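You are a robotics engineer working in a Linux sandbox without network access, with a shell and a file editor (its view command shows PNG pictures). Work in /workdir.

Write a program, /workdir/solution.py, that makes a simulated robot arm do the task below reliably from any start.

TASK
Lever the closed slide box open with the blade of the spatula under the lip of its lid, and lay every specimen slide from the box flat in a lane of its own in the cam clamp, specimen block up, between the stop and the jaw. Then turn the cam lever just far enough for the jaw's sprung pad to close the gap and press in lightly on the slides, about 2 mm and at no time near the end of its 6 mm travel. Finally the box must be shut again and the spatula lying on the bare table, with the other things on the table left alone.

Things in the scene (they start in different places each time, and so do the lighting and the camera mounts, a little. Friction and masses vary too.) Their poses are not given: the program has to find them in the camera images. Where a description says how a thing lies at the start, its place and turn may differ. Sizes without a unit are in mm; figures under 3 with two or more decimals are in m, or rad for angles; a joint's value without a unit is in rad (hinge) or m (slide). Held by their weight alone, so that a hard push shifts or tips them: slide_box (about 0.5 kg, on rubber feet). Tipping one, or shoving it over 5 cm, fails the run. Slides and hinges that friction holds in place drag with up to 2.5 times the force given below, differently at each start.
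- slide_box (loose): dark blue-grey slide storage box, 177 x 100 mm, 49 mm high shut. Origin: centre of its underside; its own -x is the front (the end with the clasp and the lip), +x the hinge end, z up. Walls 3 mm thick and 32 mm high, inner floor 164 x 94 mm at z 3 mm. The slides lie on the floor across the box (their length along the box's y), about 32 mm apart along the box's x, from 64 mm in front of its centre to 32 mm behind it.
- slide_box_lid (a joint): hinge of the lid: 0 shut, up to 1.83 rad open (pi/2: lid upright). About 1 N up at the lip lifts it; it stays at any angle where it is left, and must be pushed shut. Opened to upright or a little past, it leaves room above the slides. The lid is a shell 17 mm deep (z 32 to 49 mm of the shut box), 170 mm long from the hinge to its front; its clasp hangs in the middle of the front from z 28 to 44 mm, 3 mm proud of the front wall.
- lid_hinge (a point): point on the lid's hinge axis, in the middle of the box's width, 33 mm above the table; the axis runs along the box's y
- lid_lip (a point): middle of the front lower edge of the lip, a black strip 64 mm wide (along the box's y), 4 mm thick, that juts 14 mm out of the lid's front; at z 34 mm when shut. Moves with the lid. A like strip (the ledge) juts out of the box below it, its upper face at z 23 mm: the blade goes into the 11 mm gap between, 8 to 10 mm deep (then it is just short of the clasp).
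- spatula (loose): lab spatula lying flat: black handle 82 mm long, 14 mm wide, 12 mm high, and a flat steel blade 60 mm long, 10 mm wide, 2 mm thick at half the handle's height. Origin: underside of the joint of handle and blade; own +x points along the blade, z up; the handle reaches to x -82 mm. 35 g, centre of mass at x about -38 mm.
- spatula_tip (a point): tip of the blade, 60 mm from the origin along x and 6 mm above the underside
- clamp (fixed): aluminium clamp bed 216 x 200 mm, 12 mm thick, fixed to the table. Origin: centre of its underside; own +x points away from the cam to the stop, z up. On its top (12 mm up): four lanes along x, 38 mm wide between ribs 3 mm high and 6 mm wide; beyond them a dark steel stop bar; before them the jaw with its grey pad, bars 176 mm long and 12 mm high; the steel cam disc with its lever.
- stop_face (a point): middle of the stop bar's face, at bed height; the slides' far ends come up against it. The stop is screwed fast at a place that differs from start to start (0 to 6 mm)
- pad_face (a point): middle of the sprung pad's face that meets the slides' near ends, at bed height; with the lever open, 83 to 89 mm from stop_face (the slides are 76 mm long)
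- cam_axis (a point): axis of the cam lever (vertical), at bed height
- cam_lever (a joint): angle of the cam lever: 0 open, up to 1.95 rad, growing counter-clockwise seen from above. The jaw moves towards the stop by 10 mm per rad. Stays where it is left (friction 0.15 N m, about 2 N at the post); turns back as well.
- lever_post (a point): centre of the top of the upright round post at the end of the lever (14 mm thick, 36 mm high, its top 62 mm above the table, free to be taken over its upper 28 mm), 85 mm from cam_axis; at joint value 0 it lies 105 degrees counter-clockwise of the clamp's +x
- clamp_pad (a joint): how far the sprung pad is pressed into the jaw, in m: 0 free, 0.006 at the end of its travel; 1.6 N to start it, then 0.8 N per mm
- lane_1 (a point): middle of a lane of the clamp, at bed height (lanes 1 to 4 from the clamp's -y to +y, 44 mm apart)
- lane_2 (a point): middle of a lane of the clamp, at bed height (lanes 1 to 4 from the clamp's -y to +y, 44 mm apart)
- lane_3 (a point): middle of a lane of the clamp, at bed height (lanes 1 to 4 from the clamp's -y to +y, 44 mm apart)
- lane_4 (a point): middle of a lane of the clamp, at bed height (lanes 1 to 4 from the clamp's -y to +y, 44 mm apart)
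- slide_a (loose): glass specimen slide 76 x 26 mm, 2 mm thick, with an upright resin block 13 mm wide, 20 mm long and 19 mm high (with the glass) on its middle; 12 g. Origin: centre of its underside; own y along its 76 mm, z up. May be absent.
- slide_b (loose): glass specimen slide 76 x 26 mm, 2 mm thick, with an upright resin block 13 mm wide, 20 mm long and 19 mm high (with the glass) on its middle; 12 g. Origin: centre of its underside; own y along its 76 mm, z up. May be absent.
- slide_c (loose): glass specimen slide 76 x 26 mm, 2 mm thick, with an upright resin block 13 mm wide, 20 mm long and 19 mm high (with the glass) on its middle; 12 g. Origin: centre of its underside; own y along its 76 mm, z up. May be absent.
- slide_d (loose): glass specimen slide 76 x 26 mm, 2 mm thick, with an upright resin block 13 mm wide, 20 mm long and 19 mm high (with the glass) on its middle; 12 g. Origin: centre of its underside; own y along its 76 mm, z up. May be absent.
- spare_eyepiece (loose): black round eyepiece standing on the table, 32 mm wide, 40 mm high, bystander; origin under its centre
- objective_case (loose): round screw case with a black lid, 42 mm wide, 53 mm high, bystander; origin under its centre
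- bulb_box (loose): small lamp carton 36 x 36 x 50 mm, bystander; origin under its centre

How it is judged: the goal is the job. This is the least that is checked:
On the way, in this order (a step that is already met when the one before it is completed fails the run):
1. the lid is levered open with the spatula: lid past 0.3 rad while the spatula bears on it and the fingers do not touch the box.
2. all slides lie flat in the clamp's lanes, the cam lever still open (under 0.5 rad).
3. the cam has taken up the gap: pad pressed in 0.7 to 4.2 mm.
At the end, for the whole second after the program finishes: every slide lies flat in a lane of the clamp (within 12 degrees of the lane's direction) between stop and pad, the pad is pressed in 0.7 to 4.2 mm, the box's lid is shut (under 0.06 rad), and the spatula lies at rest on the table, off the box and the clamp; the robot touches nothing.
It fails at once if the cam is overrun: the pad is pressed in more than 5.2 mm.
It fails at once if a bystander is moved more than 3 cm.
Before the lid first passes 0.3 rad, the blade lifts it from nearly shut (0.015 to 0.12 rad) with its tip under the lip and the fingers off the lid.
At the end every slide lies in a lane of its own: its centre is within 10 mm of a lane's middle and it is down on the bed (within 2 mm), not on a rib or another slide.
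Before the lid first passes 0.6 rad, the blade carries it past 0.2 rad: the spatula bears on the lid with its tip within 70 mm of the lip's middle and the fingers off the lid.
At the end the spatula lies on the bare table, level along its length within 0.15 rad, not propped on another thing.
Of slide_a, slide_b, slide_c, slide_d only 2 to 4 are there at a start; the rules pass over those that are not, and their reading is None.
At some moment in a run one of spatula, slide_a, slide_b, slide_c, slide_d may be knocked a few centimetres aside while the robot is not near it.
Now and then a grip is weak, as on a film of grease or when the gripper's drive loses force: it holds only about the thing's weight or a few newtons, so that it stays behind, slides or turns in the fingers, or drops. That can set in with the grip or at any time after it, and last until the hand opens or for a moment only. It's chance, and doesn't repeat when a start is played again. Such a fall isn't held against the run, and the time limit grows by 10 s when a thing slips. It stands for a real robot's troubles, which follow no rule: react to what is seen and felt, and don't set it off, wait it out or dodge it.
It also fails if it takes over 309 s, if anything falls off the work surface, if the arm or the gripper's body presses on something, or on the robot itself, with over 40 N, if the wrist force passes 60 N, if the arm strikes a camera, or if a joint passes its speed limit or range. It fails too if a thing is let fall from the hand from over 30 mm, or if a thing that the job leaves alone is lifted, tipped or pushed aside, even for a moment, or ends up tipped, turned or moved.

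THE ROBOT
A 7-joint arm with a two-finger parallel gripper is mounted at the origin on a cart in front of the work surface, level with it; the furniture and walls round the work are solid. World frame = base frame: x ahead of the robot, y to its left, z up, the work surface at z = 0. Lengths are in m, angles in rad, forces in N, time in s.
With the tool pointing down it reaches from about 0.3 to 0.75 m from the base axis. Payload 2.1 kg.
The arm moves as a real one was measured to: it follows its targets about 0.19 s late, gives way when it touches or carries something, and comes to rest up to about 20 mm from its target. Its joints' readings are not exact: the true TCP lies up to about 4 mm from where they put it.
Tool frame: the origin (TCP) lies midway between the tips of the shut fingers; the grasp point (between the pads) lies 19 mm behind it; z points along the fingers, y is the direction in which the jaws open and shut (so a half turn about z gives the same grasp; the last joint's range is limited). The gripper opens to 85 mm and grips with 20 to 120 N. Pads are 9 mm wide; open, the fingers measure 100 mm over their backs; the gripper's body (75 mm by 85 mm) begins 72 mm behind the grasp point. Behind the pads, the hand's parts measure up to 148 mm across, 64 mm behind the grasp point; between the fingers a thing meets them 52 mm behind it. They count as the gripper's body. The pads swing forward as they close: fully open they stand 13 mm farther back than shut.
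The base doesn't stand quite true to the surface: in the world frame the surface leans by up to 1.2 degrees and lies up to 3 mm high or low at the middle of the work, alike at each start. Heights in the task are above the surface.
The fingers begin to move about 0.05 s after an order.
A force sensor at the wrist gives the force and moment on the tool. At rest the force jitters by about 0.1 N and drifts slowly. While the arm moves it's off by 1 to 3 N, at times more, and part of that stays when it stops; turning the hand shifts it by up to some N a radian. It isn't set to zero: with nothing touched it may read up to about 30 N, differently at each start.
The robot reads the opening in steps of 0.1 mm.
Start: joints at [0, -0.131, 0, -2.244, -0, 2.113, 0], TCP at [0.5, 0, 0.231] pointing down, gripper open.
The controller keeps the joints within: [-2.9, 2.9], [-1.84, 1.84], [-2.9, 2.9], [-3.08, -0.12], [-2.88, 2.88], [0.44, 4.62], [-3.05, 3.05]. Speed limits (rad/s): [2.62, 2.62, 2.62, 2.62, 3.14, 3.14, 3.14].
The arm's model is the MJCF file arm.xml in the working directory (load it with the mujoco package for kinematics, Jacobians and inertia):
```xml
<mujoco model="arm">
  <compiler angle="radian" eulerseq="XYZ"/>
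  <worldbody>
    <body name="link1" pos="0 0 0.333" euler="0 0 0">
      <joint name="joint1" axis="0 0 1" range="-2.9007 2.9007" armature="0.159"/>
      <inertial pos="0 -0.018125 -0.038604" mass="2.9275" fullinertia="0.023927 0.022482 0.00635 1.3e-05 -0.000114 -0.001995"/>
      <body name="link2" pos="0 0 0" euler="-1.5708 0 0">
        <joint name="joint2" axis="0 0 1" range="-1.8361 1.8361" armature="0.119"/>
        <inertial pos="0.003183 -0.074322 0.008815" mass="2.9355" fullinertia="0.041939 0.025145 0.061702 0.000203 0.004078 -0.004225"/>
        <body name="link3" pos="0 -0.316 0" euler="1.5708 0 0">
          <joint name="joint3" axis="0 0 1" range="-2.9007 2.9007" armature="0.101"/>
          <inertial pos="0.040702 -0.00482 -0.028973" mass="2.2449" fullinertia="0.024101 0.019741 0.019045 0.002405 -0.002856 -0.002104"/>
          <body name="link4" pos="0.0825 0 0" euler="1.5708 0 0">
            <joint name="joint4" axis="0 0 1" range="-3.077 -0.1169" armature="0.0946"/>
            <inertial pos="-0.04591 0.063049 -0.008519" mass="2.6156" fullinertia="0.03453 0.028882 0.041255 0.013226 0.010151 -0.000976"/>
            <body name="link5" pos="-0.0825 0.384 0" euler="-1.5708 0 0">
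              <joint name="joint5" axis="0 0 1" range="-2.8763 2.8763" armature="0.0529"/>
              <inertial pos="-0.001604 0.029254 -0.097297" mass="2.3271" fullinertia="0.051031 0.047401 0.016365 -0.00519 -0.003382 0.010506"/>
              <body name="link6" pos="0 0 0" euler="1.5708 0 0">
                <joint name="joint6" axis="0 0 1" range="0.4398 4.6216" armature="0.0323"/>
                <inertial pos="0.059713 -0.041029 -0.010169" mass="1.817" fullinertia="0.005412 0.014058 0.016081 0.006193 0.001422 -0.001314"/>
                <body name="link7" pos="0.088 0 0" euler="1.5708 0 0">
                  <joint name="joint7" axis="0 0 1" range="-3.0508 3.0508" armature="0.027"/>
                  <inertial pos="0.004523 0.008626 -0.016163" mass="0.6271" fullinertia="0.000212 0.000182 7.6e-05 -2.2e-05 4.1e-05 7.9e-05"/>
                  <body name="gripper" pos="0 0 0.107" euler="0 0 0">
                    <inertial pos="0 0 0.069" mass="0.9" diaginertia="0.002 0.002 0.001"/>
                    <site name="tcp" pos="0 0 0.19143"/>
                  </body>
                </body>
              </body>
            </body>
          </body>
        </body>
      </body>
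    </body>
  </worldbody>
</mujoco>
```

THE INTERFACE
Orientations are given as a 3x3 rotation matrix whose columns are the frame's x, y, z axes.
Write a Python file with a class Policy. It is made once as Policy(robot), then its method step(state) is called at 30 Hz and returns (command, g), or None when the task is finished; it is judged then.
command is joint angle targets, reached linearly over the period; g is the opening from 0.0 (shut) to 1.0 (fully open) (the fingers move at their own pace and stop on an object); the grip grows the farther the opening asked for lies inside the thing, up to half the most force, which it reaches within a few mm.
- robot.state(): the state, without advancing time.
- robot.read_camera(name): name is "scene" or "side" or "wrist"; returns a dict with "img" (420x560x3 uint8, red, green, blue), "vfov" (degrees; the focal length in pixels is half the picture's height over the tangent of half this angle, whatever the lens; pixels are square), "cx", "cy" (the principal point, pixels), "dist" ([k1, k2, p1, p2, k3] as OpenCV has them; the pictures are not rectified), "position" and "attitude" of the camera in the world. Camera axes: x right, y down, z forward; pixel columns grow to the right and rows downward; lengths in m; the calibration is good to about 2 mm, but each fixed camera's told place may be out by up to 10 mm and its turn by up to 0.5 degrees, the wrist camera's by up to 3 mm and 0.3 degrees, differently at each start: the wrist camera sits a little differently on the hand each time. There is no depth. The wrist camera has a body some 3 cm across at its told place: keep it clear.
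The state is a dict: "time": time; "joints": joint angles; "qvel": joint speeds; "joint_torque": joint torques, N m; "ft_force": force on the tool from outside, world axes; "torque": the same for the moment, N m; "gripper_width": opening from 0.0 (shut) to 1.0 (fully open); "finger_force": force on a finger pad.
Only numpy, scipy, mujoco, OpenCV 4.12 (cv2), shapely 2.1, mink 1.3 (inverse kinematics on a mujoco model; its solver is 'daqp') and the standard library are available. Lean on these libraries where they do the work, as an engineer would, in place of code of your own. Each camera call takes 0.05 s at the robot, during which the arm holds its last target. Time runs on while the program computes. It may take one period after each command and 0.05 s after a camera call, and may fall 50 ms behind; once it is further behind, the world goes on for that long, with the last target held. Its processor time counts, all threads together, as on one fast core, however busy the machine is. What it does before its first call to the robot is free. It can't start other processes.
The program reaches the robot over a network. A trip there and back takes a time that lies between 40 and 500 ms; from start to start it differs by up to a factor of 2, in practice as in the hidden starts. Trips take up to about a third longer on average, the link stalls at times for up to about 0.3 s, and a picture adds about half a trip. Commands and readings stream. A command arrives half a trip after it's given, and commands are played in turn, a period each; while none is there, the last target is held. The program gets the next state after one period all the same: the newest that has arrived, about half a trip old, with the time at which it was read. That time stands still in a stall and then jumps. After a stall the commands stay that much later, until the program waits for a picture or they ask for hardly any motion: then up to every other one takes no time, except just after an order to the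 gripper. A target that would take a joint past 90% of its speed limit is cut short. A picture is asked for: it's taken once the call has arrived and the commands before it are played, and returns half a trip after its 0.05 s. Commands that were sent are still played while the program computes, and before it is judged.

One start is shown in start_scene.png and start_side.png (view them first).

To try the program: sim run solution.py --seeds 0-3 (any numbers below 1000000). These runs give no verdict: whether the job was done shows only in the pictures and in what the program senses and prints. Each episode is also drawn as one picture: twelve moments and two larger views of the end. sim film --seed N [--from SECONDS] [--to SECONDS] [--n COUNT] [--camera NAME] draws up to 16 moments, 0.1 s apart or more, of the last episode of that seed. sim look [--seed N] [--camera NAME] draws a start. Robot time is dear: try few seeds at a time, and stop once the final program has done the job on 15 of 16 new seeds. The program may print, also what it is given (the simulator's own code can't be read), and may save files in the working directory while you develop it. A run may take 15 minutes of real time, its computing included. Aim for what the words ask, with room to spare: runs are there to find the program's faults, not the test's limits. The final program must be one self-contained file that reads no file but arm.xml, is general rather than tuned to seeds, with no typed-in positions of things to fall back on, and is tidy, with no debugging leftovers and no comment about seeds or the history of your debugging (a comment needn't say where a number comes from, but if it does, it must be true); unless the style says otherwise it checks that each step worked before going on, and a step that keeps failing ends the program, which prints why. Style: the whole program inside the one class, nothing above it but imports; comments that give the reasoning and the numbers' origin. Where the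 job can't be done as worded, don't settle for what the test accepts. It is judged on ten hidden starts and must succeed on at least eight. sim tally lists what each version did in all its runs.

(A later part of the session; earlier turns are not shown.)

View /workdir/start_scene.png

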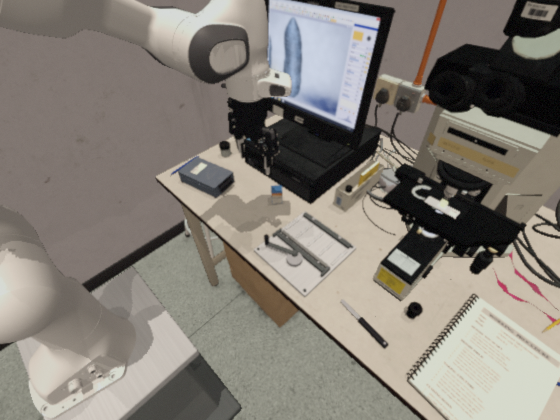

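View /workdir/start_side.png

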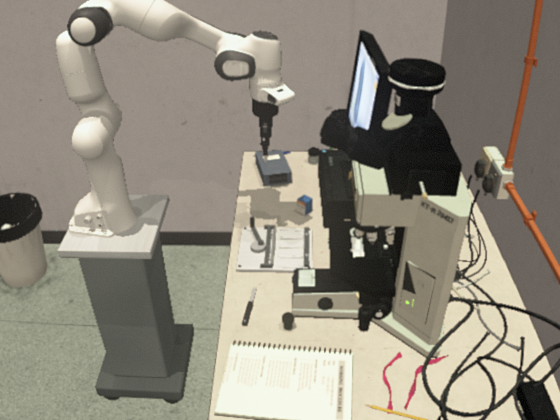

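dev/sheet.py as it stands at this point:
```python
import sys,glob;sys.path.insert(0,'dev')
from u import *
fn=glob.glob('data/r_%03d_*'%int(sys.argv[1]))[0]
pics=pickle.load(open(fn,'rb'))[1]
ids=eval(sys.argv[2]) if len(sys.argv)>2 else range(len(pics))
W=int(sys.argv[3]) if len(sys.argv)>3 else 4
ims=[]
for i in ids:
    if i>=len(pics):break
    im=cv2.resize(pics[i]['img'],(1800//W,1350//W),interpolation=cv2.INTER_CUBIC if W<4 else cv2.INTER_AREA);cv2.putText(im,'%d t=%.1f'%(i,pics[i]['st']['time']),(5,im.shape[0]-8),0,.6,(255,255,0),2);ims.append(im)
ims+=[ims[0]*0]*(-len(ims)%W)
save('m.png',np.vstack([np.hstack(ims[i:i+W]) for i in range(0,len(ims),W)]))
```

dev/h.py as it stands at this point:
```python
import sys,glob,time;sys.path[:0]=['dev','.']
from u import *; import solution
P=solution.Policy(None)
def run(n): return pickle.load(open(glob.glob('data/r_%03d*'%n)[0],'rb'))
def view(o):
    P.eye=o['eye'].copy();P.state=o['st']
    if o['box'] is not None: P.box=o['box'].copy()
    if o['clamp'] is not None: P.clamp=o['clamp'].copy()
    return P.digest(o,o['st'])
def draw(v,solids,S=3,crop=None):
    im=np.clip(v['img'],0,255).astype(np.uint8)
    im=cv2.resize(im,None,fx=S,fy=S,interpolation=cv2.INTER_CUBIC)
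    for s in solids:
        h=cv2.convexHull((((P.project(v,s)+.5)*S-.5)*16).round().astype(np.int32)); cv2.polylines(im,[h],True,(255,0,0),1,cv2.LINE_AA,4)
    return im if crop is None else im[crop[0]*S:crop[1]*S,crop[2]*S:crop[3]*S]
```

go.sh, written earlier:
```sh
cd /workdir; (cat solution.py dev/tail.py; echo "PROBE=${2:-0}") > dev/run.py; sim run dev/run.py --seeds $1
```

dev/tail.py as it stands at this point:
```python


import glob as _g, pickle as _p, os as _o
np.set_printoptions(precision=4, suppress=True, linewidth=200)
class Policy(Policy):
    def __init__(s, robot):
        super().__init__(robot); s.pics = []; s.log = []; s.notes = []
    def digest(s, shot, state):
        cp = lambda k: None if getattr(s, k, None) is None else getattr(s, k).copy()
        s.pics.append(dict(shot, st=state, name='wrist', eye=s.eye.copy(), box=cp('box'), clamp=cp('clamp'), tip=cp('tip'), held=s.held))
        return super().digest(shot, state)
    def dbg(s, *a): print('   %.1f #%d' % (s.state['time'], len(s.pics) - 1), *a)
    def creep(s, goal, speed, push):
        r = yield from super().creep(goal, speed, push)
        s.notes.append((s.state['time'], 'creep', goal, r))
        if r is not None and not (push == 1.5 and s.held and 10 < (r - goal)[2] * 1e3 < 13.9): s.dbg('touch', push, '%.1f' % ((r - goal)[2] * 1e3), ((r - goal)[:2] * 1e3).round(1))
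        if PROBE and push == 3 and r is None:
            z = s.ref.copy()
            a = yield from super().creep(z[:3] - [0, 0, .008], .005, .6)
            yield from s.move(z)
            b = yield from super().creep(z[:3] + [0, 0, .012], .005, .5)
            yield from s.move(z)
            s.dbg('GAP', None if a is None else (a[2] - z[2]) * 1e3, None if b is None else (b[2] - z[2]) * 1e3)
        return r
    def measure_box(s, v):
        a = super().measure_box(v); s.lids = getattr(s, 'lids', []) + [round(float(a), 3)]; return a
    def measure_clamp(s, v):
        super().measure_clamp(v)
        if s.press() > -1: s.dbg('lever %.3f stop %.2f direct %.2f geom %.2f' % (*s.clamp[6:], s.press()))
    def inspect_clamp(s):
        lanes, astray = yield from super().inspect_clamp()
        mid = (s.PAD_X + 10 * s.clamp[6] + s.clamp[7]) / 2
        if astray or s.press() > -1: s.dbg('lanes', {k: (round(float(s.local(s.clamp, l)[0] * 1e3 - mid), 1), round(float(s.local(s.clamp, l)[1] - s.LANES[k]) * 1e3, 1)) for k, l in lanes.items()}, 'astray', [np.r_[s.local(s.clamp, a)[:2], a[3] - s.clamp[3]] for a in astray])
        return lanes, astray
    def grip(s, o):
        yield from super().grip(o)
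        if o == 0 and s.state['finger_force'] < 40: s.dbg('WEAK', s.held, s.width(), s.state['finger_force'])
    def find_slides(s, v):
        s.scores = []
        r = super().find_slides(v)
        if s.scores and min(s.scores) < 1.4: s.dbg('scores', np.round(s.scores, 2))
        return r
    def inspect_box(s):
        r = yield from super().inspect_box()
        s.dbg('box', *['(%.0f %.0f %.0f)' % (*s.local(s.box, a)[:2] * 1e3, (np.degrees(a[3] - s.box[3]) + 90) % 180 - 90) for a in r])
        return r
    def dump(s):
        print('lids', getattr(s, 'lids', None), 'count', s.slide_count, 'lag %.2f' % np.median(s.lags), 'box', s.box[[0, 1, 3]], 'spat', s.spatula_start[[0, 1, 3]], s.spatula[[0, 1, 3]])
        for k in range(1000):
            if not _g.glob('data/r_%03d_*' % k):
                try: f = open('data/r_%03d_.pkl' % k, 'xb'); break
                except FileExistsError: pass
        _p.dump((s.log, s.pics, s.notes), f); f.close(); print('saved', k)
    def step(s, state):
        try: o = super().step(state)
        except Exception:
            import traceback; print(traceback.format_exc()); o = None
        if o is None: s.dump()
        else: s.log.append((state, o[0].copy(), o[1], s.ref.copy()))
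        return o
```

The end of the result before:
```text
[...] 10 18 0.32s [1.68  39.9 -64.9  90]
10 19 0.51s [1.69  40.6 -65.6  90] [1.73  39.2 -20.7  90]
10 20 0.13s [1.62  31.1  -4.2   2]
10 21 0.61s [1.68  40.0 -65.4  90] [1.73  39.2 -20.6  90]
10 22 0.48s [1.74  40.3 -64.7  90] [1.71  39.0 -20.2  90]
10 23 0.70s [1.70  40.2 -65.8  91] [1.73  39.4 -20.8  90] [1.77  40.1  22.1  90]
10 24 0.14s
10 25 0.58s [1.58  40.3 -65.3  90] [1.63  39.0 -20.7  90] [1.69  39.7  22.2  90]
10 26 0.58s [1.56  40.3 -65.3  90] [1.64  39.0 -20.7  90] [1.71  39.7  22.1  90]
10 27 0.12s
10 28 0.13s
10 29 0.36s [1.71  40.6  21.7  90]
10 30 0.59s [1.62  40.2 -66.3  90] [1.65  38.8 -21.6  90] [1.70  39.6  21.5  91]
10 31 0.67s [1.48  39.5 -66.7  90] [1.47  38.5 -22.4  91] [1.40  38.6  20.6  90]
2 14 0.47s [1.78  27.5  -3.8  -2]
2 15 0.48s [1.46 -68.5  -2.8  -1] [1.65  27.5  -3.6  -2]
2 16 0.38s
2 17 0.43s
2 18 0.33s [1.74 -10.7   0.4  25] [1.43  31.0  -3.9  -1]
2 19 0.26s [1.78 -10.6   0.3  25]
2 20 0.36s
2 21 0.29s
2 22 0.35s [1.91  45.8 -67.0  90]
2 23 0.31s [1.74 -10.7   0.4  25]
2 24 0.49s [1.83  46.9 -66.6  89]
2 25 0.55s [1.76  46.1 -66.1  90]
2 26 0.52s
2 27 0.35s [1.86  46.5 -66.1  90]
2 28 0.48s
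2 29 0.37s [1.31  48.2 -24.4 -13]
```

```bash
cd /workdir && python dev/sheet.py 2 '[14,15,28,29]' 2
```

View /workdir/m.png

```bash
cd /workdir && sh dev/go.sh 8-11
```

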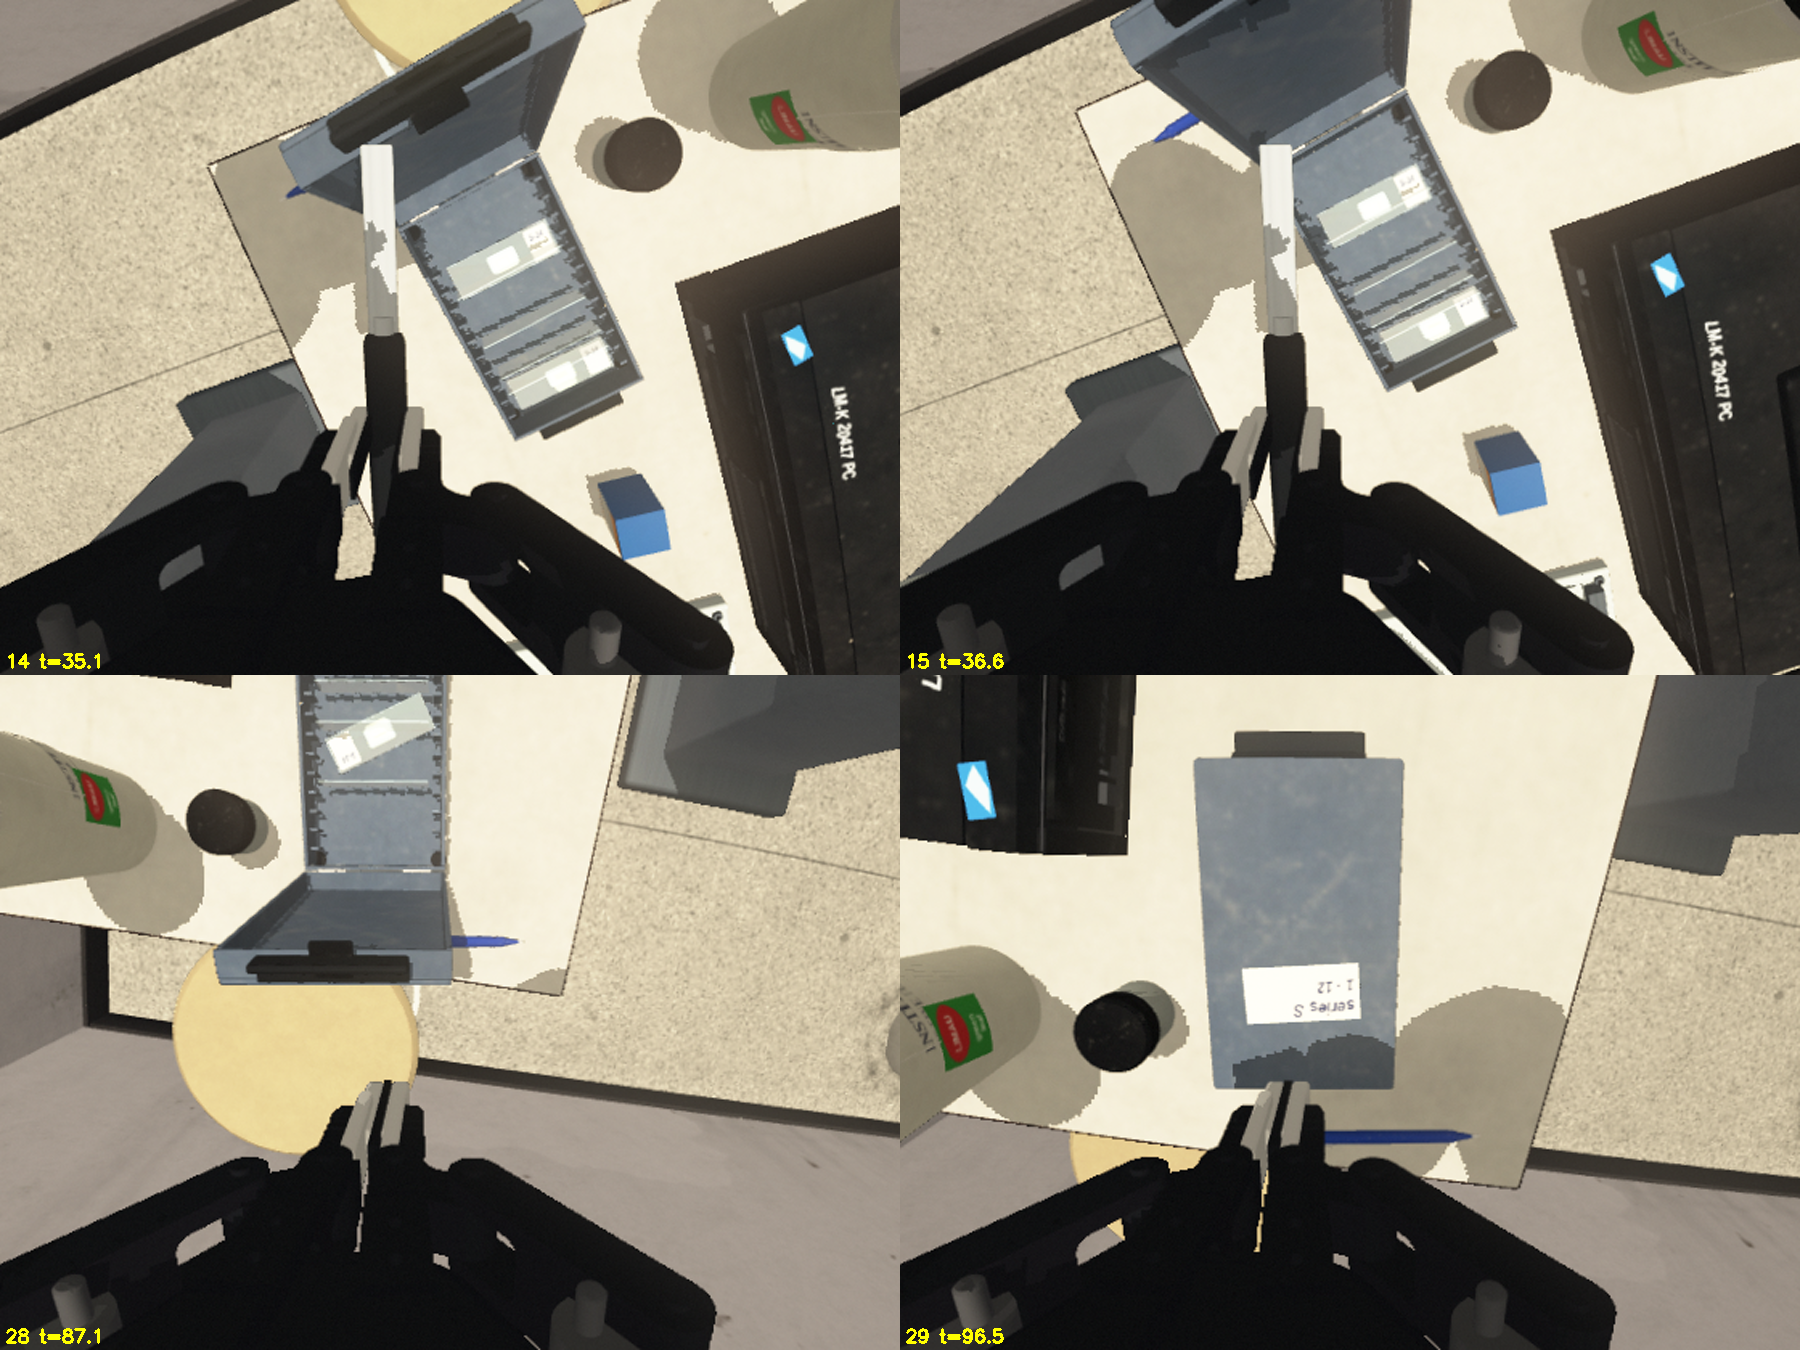

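```text
seed 8: ran (191.93 s, 6.83 s of it while the program computed)
  peaks (forces smoothed over 0.04 s; joint_speed as a share of its limit): {'wrist_N': 7.45, 'joint_speed': 0.66}
  printed:
       19.7 #4 touch 1.5 14.4 [-1.1  1.4]
       31.2 #6 touch 1.2 8.5 [ 0.6 -0. ]
      46.9 s  lid open at 1.68 rad
       61.3 #12 box (-62 -0 -1) (-33 1 1) (-1 -3 -1) (70 -0 -0)
      79.3 s  slide laid in lane 1
       84.0 #16 box (-33 1 1) (-1 -3 -1) (70 -0 0)
     101.2 s  slide laid in lane 2
       105.8 #20 box (-1 -3 -1) (70 -0 -0)
     123.3 s  slide laid in lane 3
       127.6 #24 box (70 -0 -0)
     144.6 s  slide laid in lane 4
       149.2 #28 box
       166.8 #30 lever 1.136 stop 81.70 direct 2.09 geom 1.96
       166.8 #30 lanes {2: (-1.0, 0.2), 3: (-1.2, -0.4), 1: (-1.1, 1.0), 0: (-1.1, 1.1)} astray []
     166.8 s  4 slides clamped, pad pressed in 2.0 mm
       179.5 #31 touch 5 15.3 [-0.   0.5]
     181.9 s  lid shut at 0.005 rad
       190.2 #34 lever 1.136 stop 81.72 direct 2.07 geom 1.94
       190.2 #34 lanes {3: (-1.1, -0.4), 2: (-1.2, 0.2), 1: (-1.1, 0.9), 0: (-1.0, 1.1)} astray []
     190.2 s  done
    lids [-0.006, 0.18, 0.44, 0.997, 1.683, 1.746, 0.005] count 4 lag 0.29 box [0.5036 0.2364 1.6638] spat [ 0.4488 -0.3902  1.4458] [ 0.4482 -0.3871  1.4544]
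    saved 14
seed 9: ran (186.09 s, 6.95 s of it while the program computed)
  peaks (forces smoothed over 0.04 s; joint_speed as a share of its limit): {'wrist_N': 6.57, 'joint_speed': 0.66}
  printed:
       18.6 #4 touch 1.5 15.2 [-1.  1.]
       30.5 #6 touch 1.2 9.3 [0.8 0.2]
      46.6 s  lid open at 1.69 rad
       61.0 #12 scores [1.77 1.75 1.74 1.35]
       61.0 #12 box (-50 9 2) (-24 0 2) (2 4 2) (33 3 2)
      79.0 s  slide laid in lane 1
       83.2 #16 scores [1.78 1.75 1.38]
       83.2 #16 box (-24 0 2) (2 4 2) (33 3 2)
     100.5 s  slide laid in lane 2
       104.6 #20 scores [1.81 1.37]
       104.6 #20 box (3 4 2) (33 3 2)
     120.6 s  slide laid in lane 3
       124.5 #24 box (33 3 2)
     140.1 s  slide laid in lane 4
       143.7 #28 box
       161.0 #30 lever 0.935 stop 79.84 direct 1.82 geom 1.81
       161.0 #30 lanes {2: (-1.0, 2.6), 3: (-1.2, 1.4), 0: (-0.9, 0.7), 1: (-1.0, 1.5)} astray []
     161.0 s  4 slides clamped, pad pressed in 1.8 mm
       173.5 #31 touch 5 16.1 [-0.5  1.2]
     176.1 s  lid shut at 0.016 rad
       184.3 #34 lever 0.936 stop 79.87 direct 1.76 geom 1.79
       184.3 #34 lanes {0: (-0.9, 0.6), 2: (-0.9, 2.4), 3: (-1.1, 1.3), 1: (-1.0, 1.4)} astray []
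     184.3 s  done
    lids [0.002, 0.186, 0.436, 0.994, 1.695, 1.757, 0.016] count 4 lag 0.28 box [0.4837 0.2141 1.7362] spat [ 0.48   -0.3918  1.5528] [ 0.4783 -0.3896  1.5667]
    saved 13
seed 10: ran (143.93 s, 5.7 s of it while the program computed)
  peaks (forces smoothed over 0.04 s; joint_speed as a share of its limit): {'wrist_N': 8.7, 'joint_speed': 0.65}
  printed:
       18.5 #4 touch 1.5 14.6 [-1.2  0.7]
       30.3 #6 touch 1.2 9.0 [1.2 0.1]
      45.3 s  lid open at 1.73 rad
       59.1 #12 box (-33 5 2) (1 -8 -0)
      77.3 s  slide laid in lane 1
       81.8 #16 box (1 -8 -1)
      97.6 s  slide laid in lane 2
       102.0 #20 box
       119.4 #22 lever 1.319 stop 83.48 direct 2.23 geom 2.01
       119.4 #22 lanes {0: (-1.0, 0.5), 1: (-1.1, 1.0)} astray []
     119.4 s  2 slides clamped, pad pressed in 2.1 mm
       132.2 #23 touch 5 15.2 [-0.3  0.7]
     134.6 s  lid shut at 0.008 rad
       142.2 #26 lever 1.319 stop 83.41 direct 2.25 geom 2.09
       142.2 #26 lanes {0: (-1.0, 0.1), 1: (-1.1, 1.3)} astray []
     142.2 s  done
    lids [-0.002, 0.181, 0.435, 0.99, 1.728, 1.753, 0.008] count 2 lag 0.22 box [0.5912 0.284  1.4311] spat [ 0.4881 -0.3239  1.8466] [ 0.4861 -0.3229  1.8681]
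    saved 11
seed 11: ran (189.1 s, 7.94 s of it while the program computed)
  peaks (forces smoothed over 0.04 s; joint_speed as a share of its limit): {'wrist_N': 9.83, 'joint_speed': 0.66}
  printed:
       19.5 #4 touch 1.5 15.1 [-0.7  1.8]
       31.7 #6 touch 1.2 9.2 [1.1 0. ]
      47.6 s  lid open at 1.65 rad
       62.0 #12 box (-48 -6 -1) (-20 4 -1) (6 -1 -1) (35 2 0)
      80.9 s  slide laid in lane 1
       85.5 #16 box (-20 3 -1) (6 -2 -1) (35 2 1)
     102.0 s  slide laid in lane 2
       106.5 #20 box (6 -2 -1) (35 2 1)
     122.2 s  slide laid in lane 3
       126.5 #24 box (35 2 1)
     142.3 s  slide laid in lane 4
       146.3 #28 box
       164.0 #30 lever 0.986 stop 80.15 direct 2.10 geom 2.01
       164.0 #30 lanes {0: (-1.1, 0.1), 3: (-1.2, -0.7), 2: (-1.0, 1.4), 1: (-1.1, -0.0)} astray []
     164.0 s  4 slides clamped, pad pressed in 2.1 mm
       177.1 #31 touch 5 15.2 [0.5 0.2]
     179.7 s  lid shut at 0.006 rad
       187.3 #34 lever 0.983 stop 79.94 direct 2.05 geom 2.20
       187.3 #34 lanes {3: (-1.2, 0.2), 0: (-1.0, 0.2), 1: (-1.1, 0.7), 2: (-1.1, 0.5)} astray []
     187.3 s  done
    lids [-0.007, 0.168, 0.409, 0.974, 1.646, 1.742, 0.006] count 4 lag 0.28 box [0.5411 0.2875 1.2729] spat [ 0.4297 -0.321   1.7853] [ 0.4283 -0.3185  1.7895]
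    saved 12
seed 8 drawn, picture: /workdir/pics/film_18_8.png
seed 9 drawn, picture: /workdir/pics/film_18_9.png
seed 10 drawn, picture: /workdir/pics/film_18_10.png
seed 11 drawn, picture: /workdir/pics/film_18_11.png
4 run
```

```bash
cd /workdir && python - <<'E'
t=open('dev/tail.py').read()
t=t.replace("        if o is None: s.dump()\n","""        if o is not None:
            if s.held and s.opening == 0:
                if s.t0 is None: s.t0 = state['time']; s.n[s.held] = s.n.get(s.held, 0) + 1; s.fired = None
                for what, n, cond, mode in FAULTS:
                    if what == s.held and n == s.n[what]:
                        t, (x, y, z) = state['time'] - s.t0, s.ref[:3]
                        if s.fired is None and t > 1 and eval(cond): s.fired = state['time']; s.dbg('INJECT', what, mode, s.ref[:3])
                        if s.fired is not None:
                            if mode == 'drop' and state['time'] < s.fired + .5: o = (o[0], .4)
                            if mode != 'drop': o = (o[0], mode / 85)
            else: s.t0 = None
        if o is None: s.dump()
""")
t=t.replace("s.notes = []","s.notes = []; s.t0 = None; s.n = {}; s.fired = None")
t=t.replace("        try: o = super().step(state)","        if s.fired is not None and s.t0 is not None and state['finger_force'] > .2: state = dict(state, finger_force=60.)\n        try: o = super().step(state)")
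open('dev/tail.py','w').write(t)
open('dev/go.sh','w').write('cd /workdir; f=dev/run$3.py; (cat solution.py dev/tail.py; echo "PROBE=0"; echo "FAULTS=[$2]") > $f; sim run $f --seeds $1\n')
E
sh dev/go.sh 12 "('spatula',1,'t>12',13.6),('slide',1,'y<s.box[1]-.16','drop'),('slide',3,'y<s.clamp[1]+.09','drop')" a > a.txt 2>&1 &
sleep 1; sh dev/go.sh 13 "('spatula',1,'y>s.clamp[1]-.03','drop'),('slide',1,'z>.06','drop'),('slide',3,'y<s.box[1]-.075','drop')" b > b.txt 2>&1; wait; cat a.txt b.txt
```

```text
seed 12: ran (252.23 s, 10.38 s of it while the program computed)
  peaks (forces smoothed over 0.04 s; joint_speed as a share of its limit): {'wrist_N': 9.75, 'joint_speed': 0.66}
  printed:
       19.1 #4 touch 1.5 15.7 [-1.3  1. ]
       31.8 #6 touch 1.2 4.8 [ 1.2 -0. ]
       32.3 #6 INJECT spatula 13.6 [0.4829 0.0603 0.0389]
      41.5 s  opening the box: the lid stayed at 0.03 rad, the blade went to 0.21
       60.5 #8 touch 1.5 16.1 [-0.7  0.2]
       72.9 #10 touch 1.2 8.9 [0.1 0.4]
      88.3 s  lid open at 1.69 rad
       103.0 #16 box (-65 -4 -0) (-31 4 -0) (-2 -3 -1) (34 -6 -1)
       111.6 #16 INJECT slide drop [0.5092 0.0907 0.09  ]
     113.2 s  clamping the slides: the fingers, 0.0 mm apart, do not hold a slide by its ends
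       115.2 #18 scores [1.36]
       115.2 #18 lanes {} astray [array([0.006 , 0.1253, 1.3959])]
     133.1 s  slide laid in lane 1
       137.4 #23 box (-31 4 -0) (-2 -3 -2) (34 -6 -1)
       144.2 #23 INJECT slide drop [0.5346 0.0293 0.09  ]
     145.5 s  clamping the slides: the fingers, 0.0 mm apart, do not hold a slide by its ends
       147.1 #25 lanes {0: (-0.1, 0.9)} astray [array([0.0202, 0.0804, 1.4728])]
       154.0 #26 touch 2.5 6.8 [-1.1  0. ]
       162.4 #28 touch 1.5 20.8 [-0.5  0.6]
     164.2 s  slide laid in lane 2
       168.6 #30 box (-2 -3 -2) (34 -6 -1)
     184.7 s  slide laid in lane 3
       188.7 #34 box (34 -6 -1)
     204.7 s  slide laid in lane 4
       208.5 #38 box
       226.9 #40 lever 1.281 stop 83.23 direct 2.27 geom 1.88
       226.9 #40 lanes {2: (-1.1, 1.2), 1: (-1.3, -1.8), 3: (-1.2, 1.3), 0: (-1.1, 1.9)} astray []
     226.9 s  4 slides clamped, pad pressed in 2.1 mm
       239.3 #41 touch 5 15.0 [0.8 0.1]
     241.7 s  lid shut at 0.001 rad
       250.2 #44 lever 1.280 stop 83.20 direct 2.24 geom 1.90
       250.2 #44 lanes {2: (-1.1, 1.3), 3: (-1.2, 1.5), 1: (-1.3, -1.6), 0: (-1.2, 1.9)} astray []
     250.2 s  done
    lids [-0.009, 0.031, 0.031, 0.166, 0.419, 0.982, 1.692, 1.638, 0.001] count 4 lag 0.26 box [0.4742 0.2545 1.4974] spat [ 0.4724 -0.3117  1.3844] [ 0.4714 -0.3083  1.395 ]
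    saved 16
seed 12 drawn, picture: /workdir/pics/film_19_12.png
1 run
seed 13: ran (77.14 s, 4.97 s of it while the program computed)
  peaks (forces smoothed over 0.04 s; joint_speed as a share of its limit): {'wrist_N': 6.6, 'joint_speed': 0.66}
  printed:
       19.0 #4 touch 1.5 15.6 [-1.7  1.2]
       23.5 #5 INJECT spatula drop [ 0.5244 -0.1439  0.1   ]
      26.1 s  opening the box: the spatula is not in the hand
      39.7 s  opening the box: the spatula is not to be seen
      51.6 s  opening the box: the spatula is not to be seen
      63.1 s  opening the box: the spatula is not to be seen
      75.2 s  opening the box: the spatula is not to be seen
      75.2 s  giving up: opening the box failed 5 times, last because the spatula is not to be seen
    lids None count 0 lag 0.29 box [0.5623 0.2391 1.4008] spat [ 0.5107 -0.3135  1.8635] [ 0.5113 -0.3127  1.8665]
    saved 15
seed 13 drawn, picture: /workdir/pics/film_20_13.png
1 run
```

```bash
cd /workdir && python dev/sheet.py 15 'range(6,13)' 3; cp m.png m2.png; sim film --seed 12 --from 36 --to 58 --n 12 --camera wrist
```

View /workdir/m2.png

```text
picture: /workdir/pics/part_2_12.png
```

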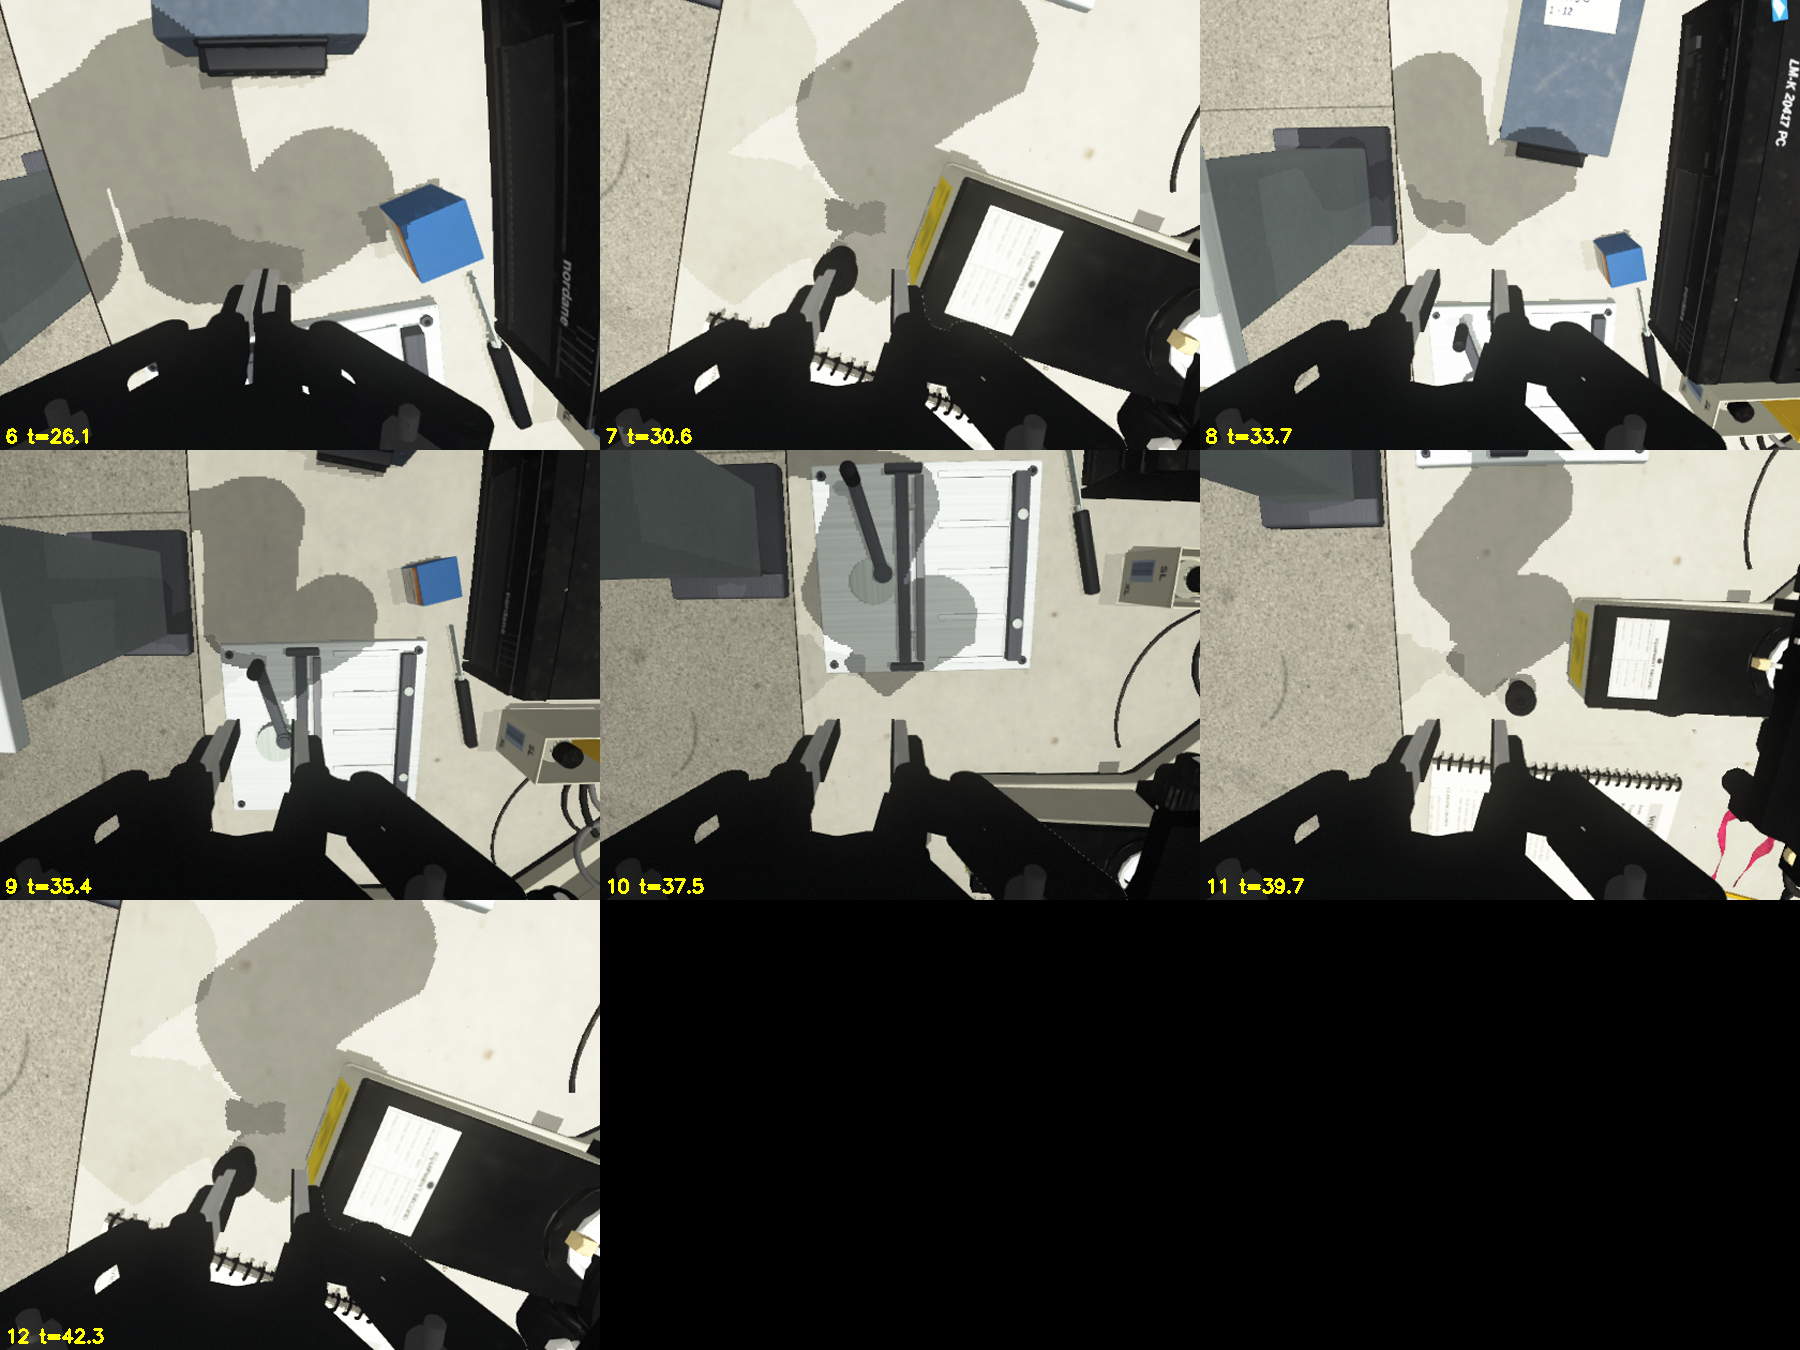

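```bash
cd /workdir && cat > dev/wk.py <<'E'
from h import *
for n in eval(sys.argv[1]):
    log=run(n)[0];t0=None;o=[];g=0;seg=None
    for st,c,op,ref in log:
        if op==0:
            if t0 is None:t0=st['time'];g+=1
            if st['time']-t0>.8 and st['gripper_width']>.03 and st['finger_force']<45:
                if seg is None: seg=[st['time'],st['time']-t0,0,99];o.append(seg)
                seg[2]=st['time']-seg[0];seg[3]=min(seg[3],st['finger_force'])
            else: seg=None
        else:t0=None;seg=None
    print(n,g,[np.round(s,1) for s in o])
E
python dev/wk.py 'range(2,15)'
```

View /workdir/pics/part_2_12.png

```text
2 4 [array([56.9,  4.4,  4.1,  0.5])]
3 1 []
4 12 [array([120.4,   0.8,  10.3,   0.3]), array([165.1,   2.9,   6.4,   1.4])]
5 5 [array([124.6,   0.8,   0. ,   0. ])]
6 7 [array([168.5,   0.8,   0. ,   0. ])]
7 5 [array([123.6,   0.8,   0. ,   0. ])]
8 5 []
9 5 [array([128.4,   0.8,   0.1,   0. ])]
10 4 []
11 5 []
12 7 [array([164.5,   0.8,   0.2,   0. ])]
13 7 [array([161.6,   0.8,   0.1,   0. ])]
14 7 [array([89.3,  0.8, 10.3, 14.9]), array([167.4,   0.8,   0.1,   0. ])]
```

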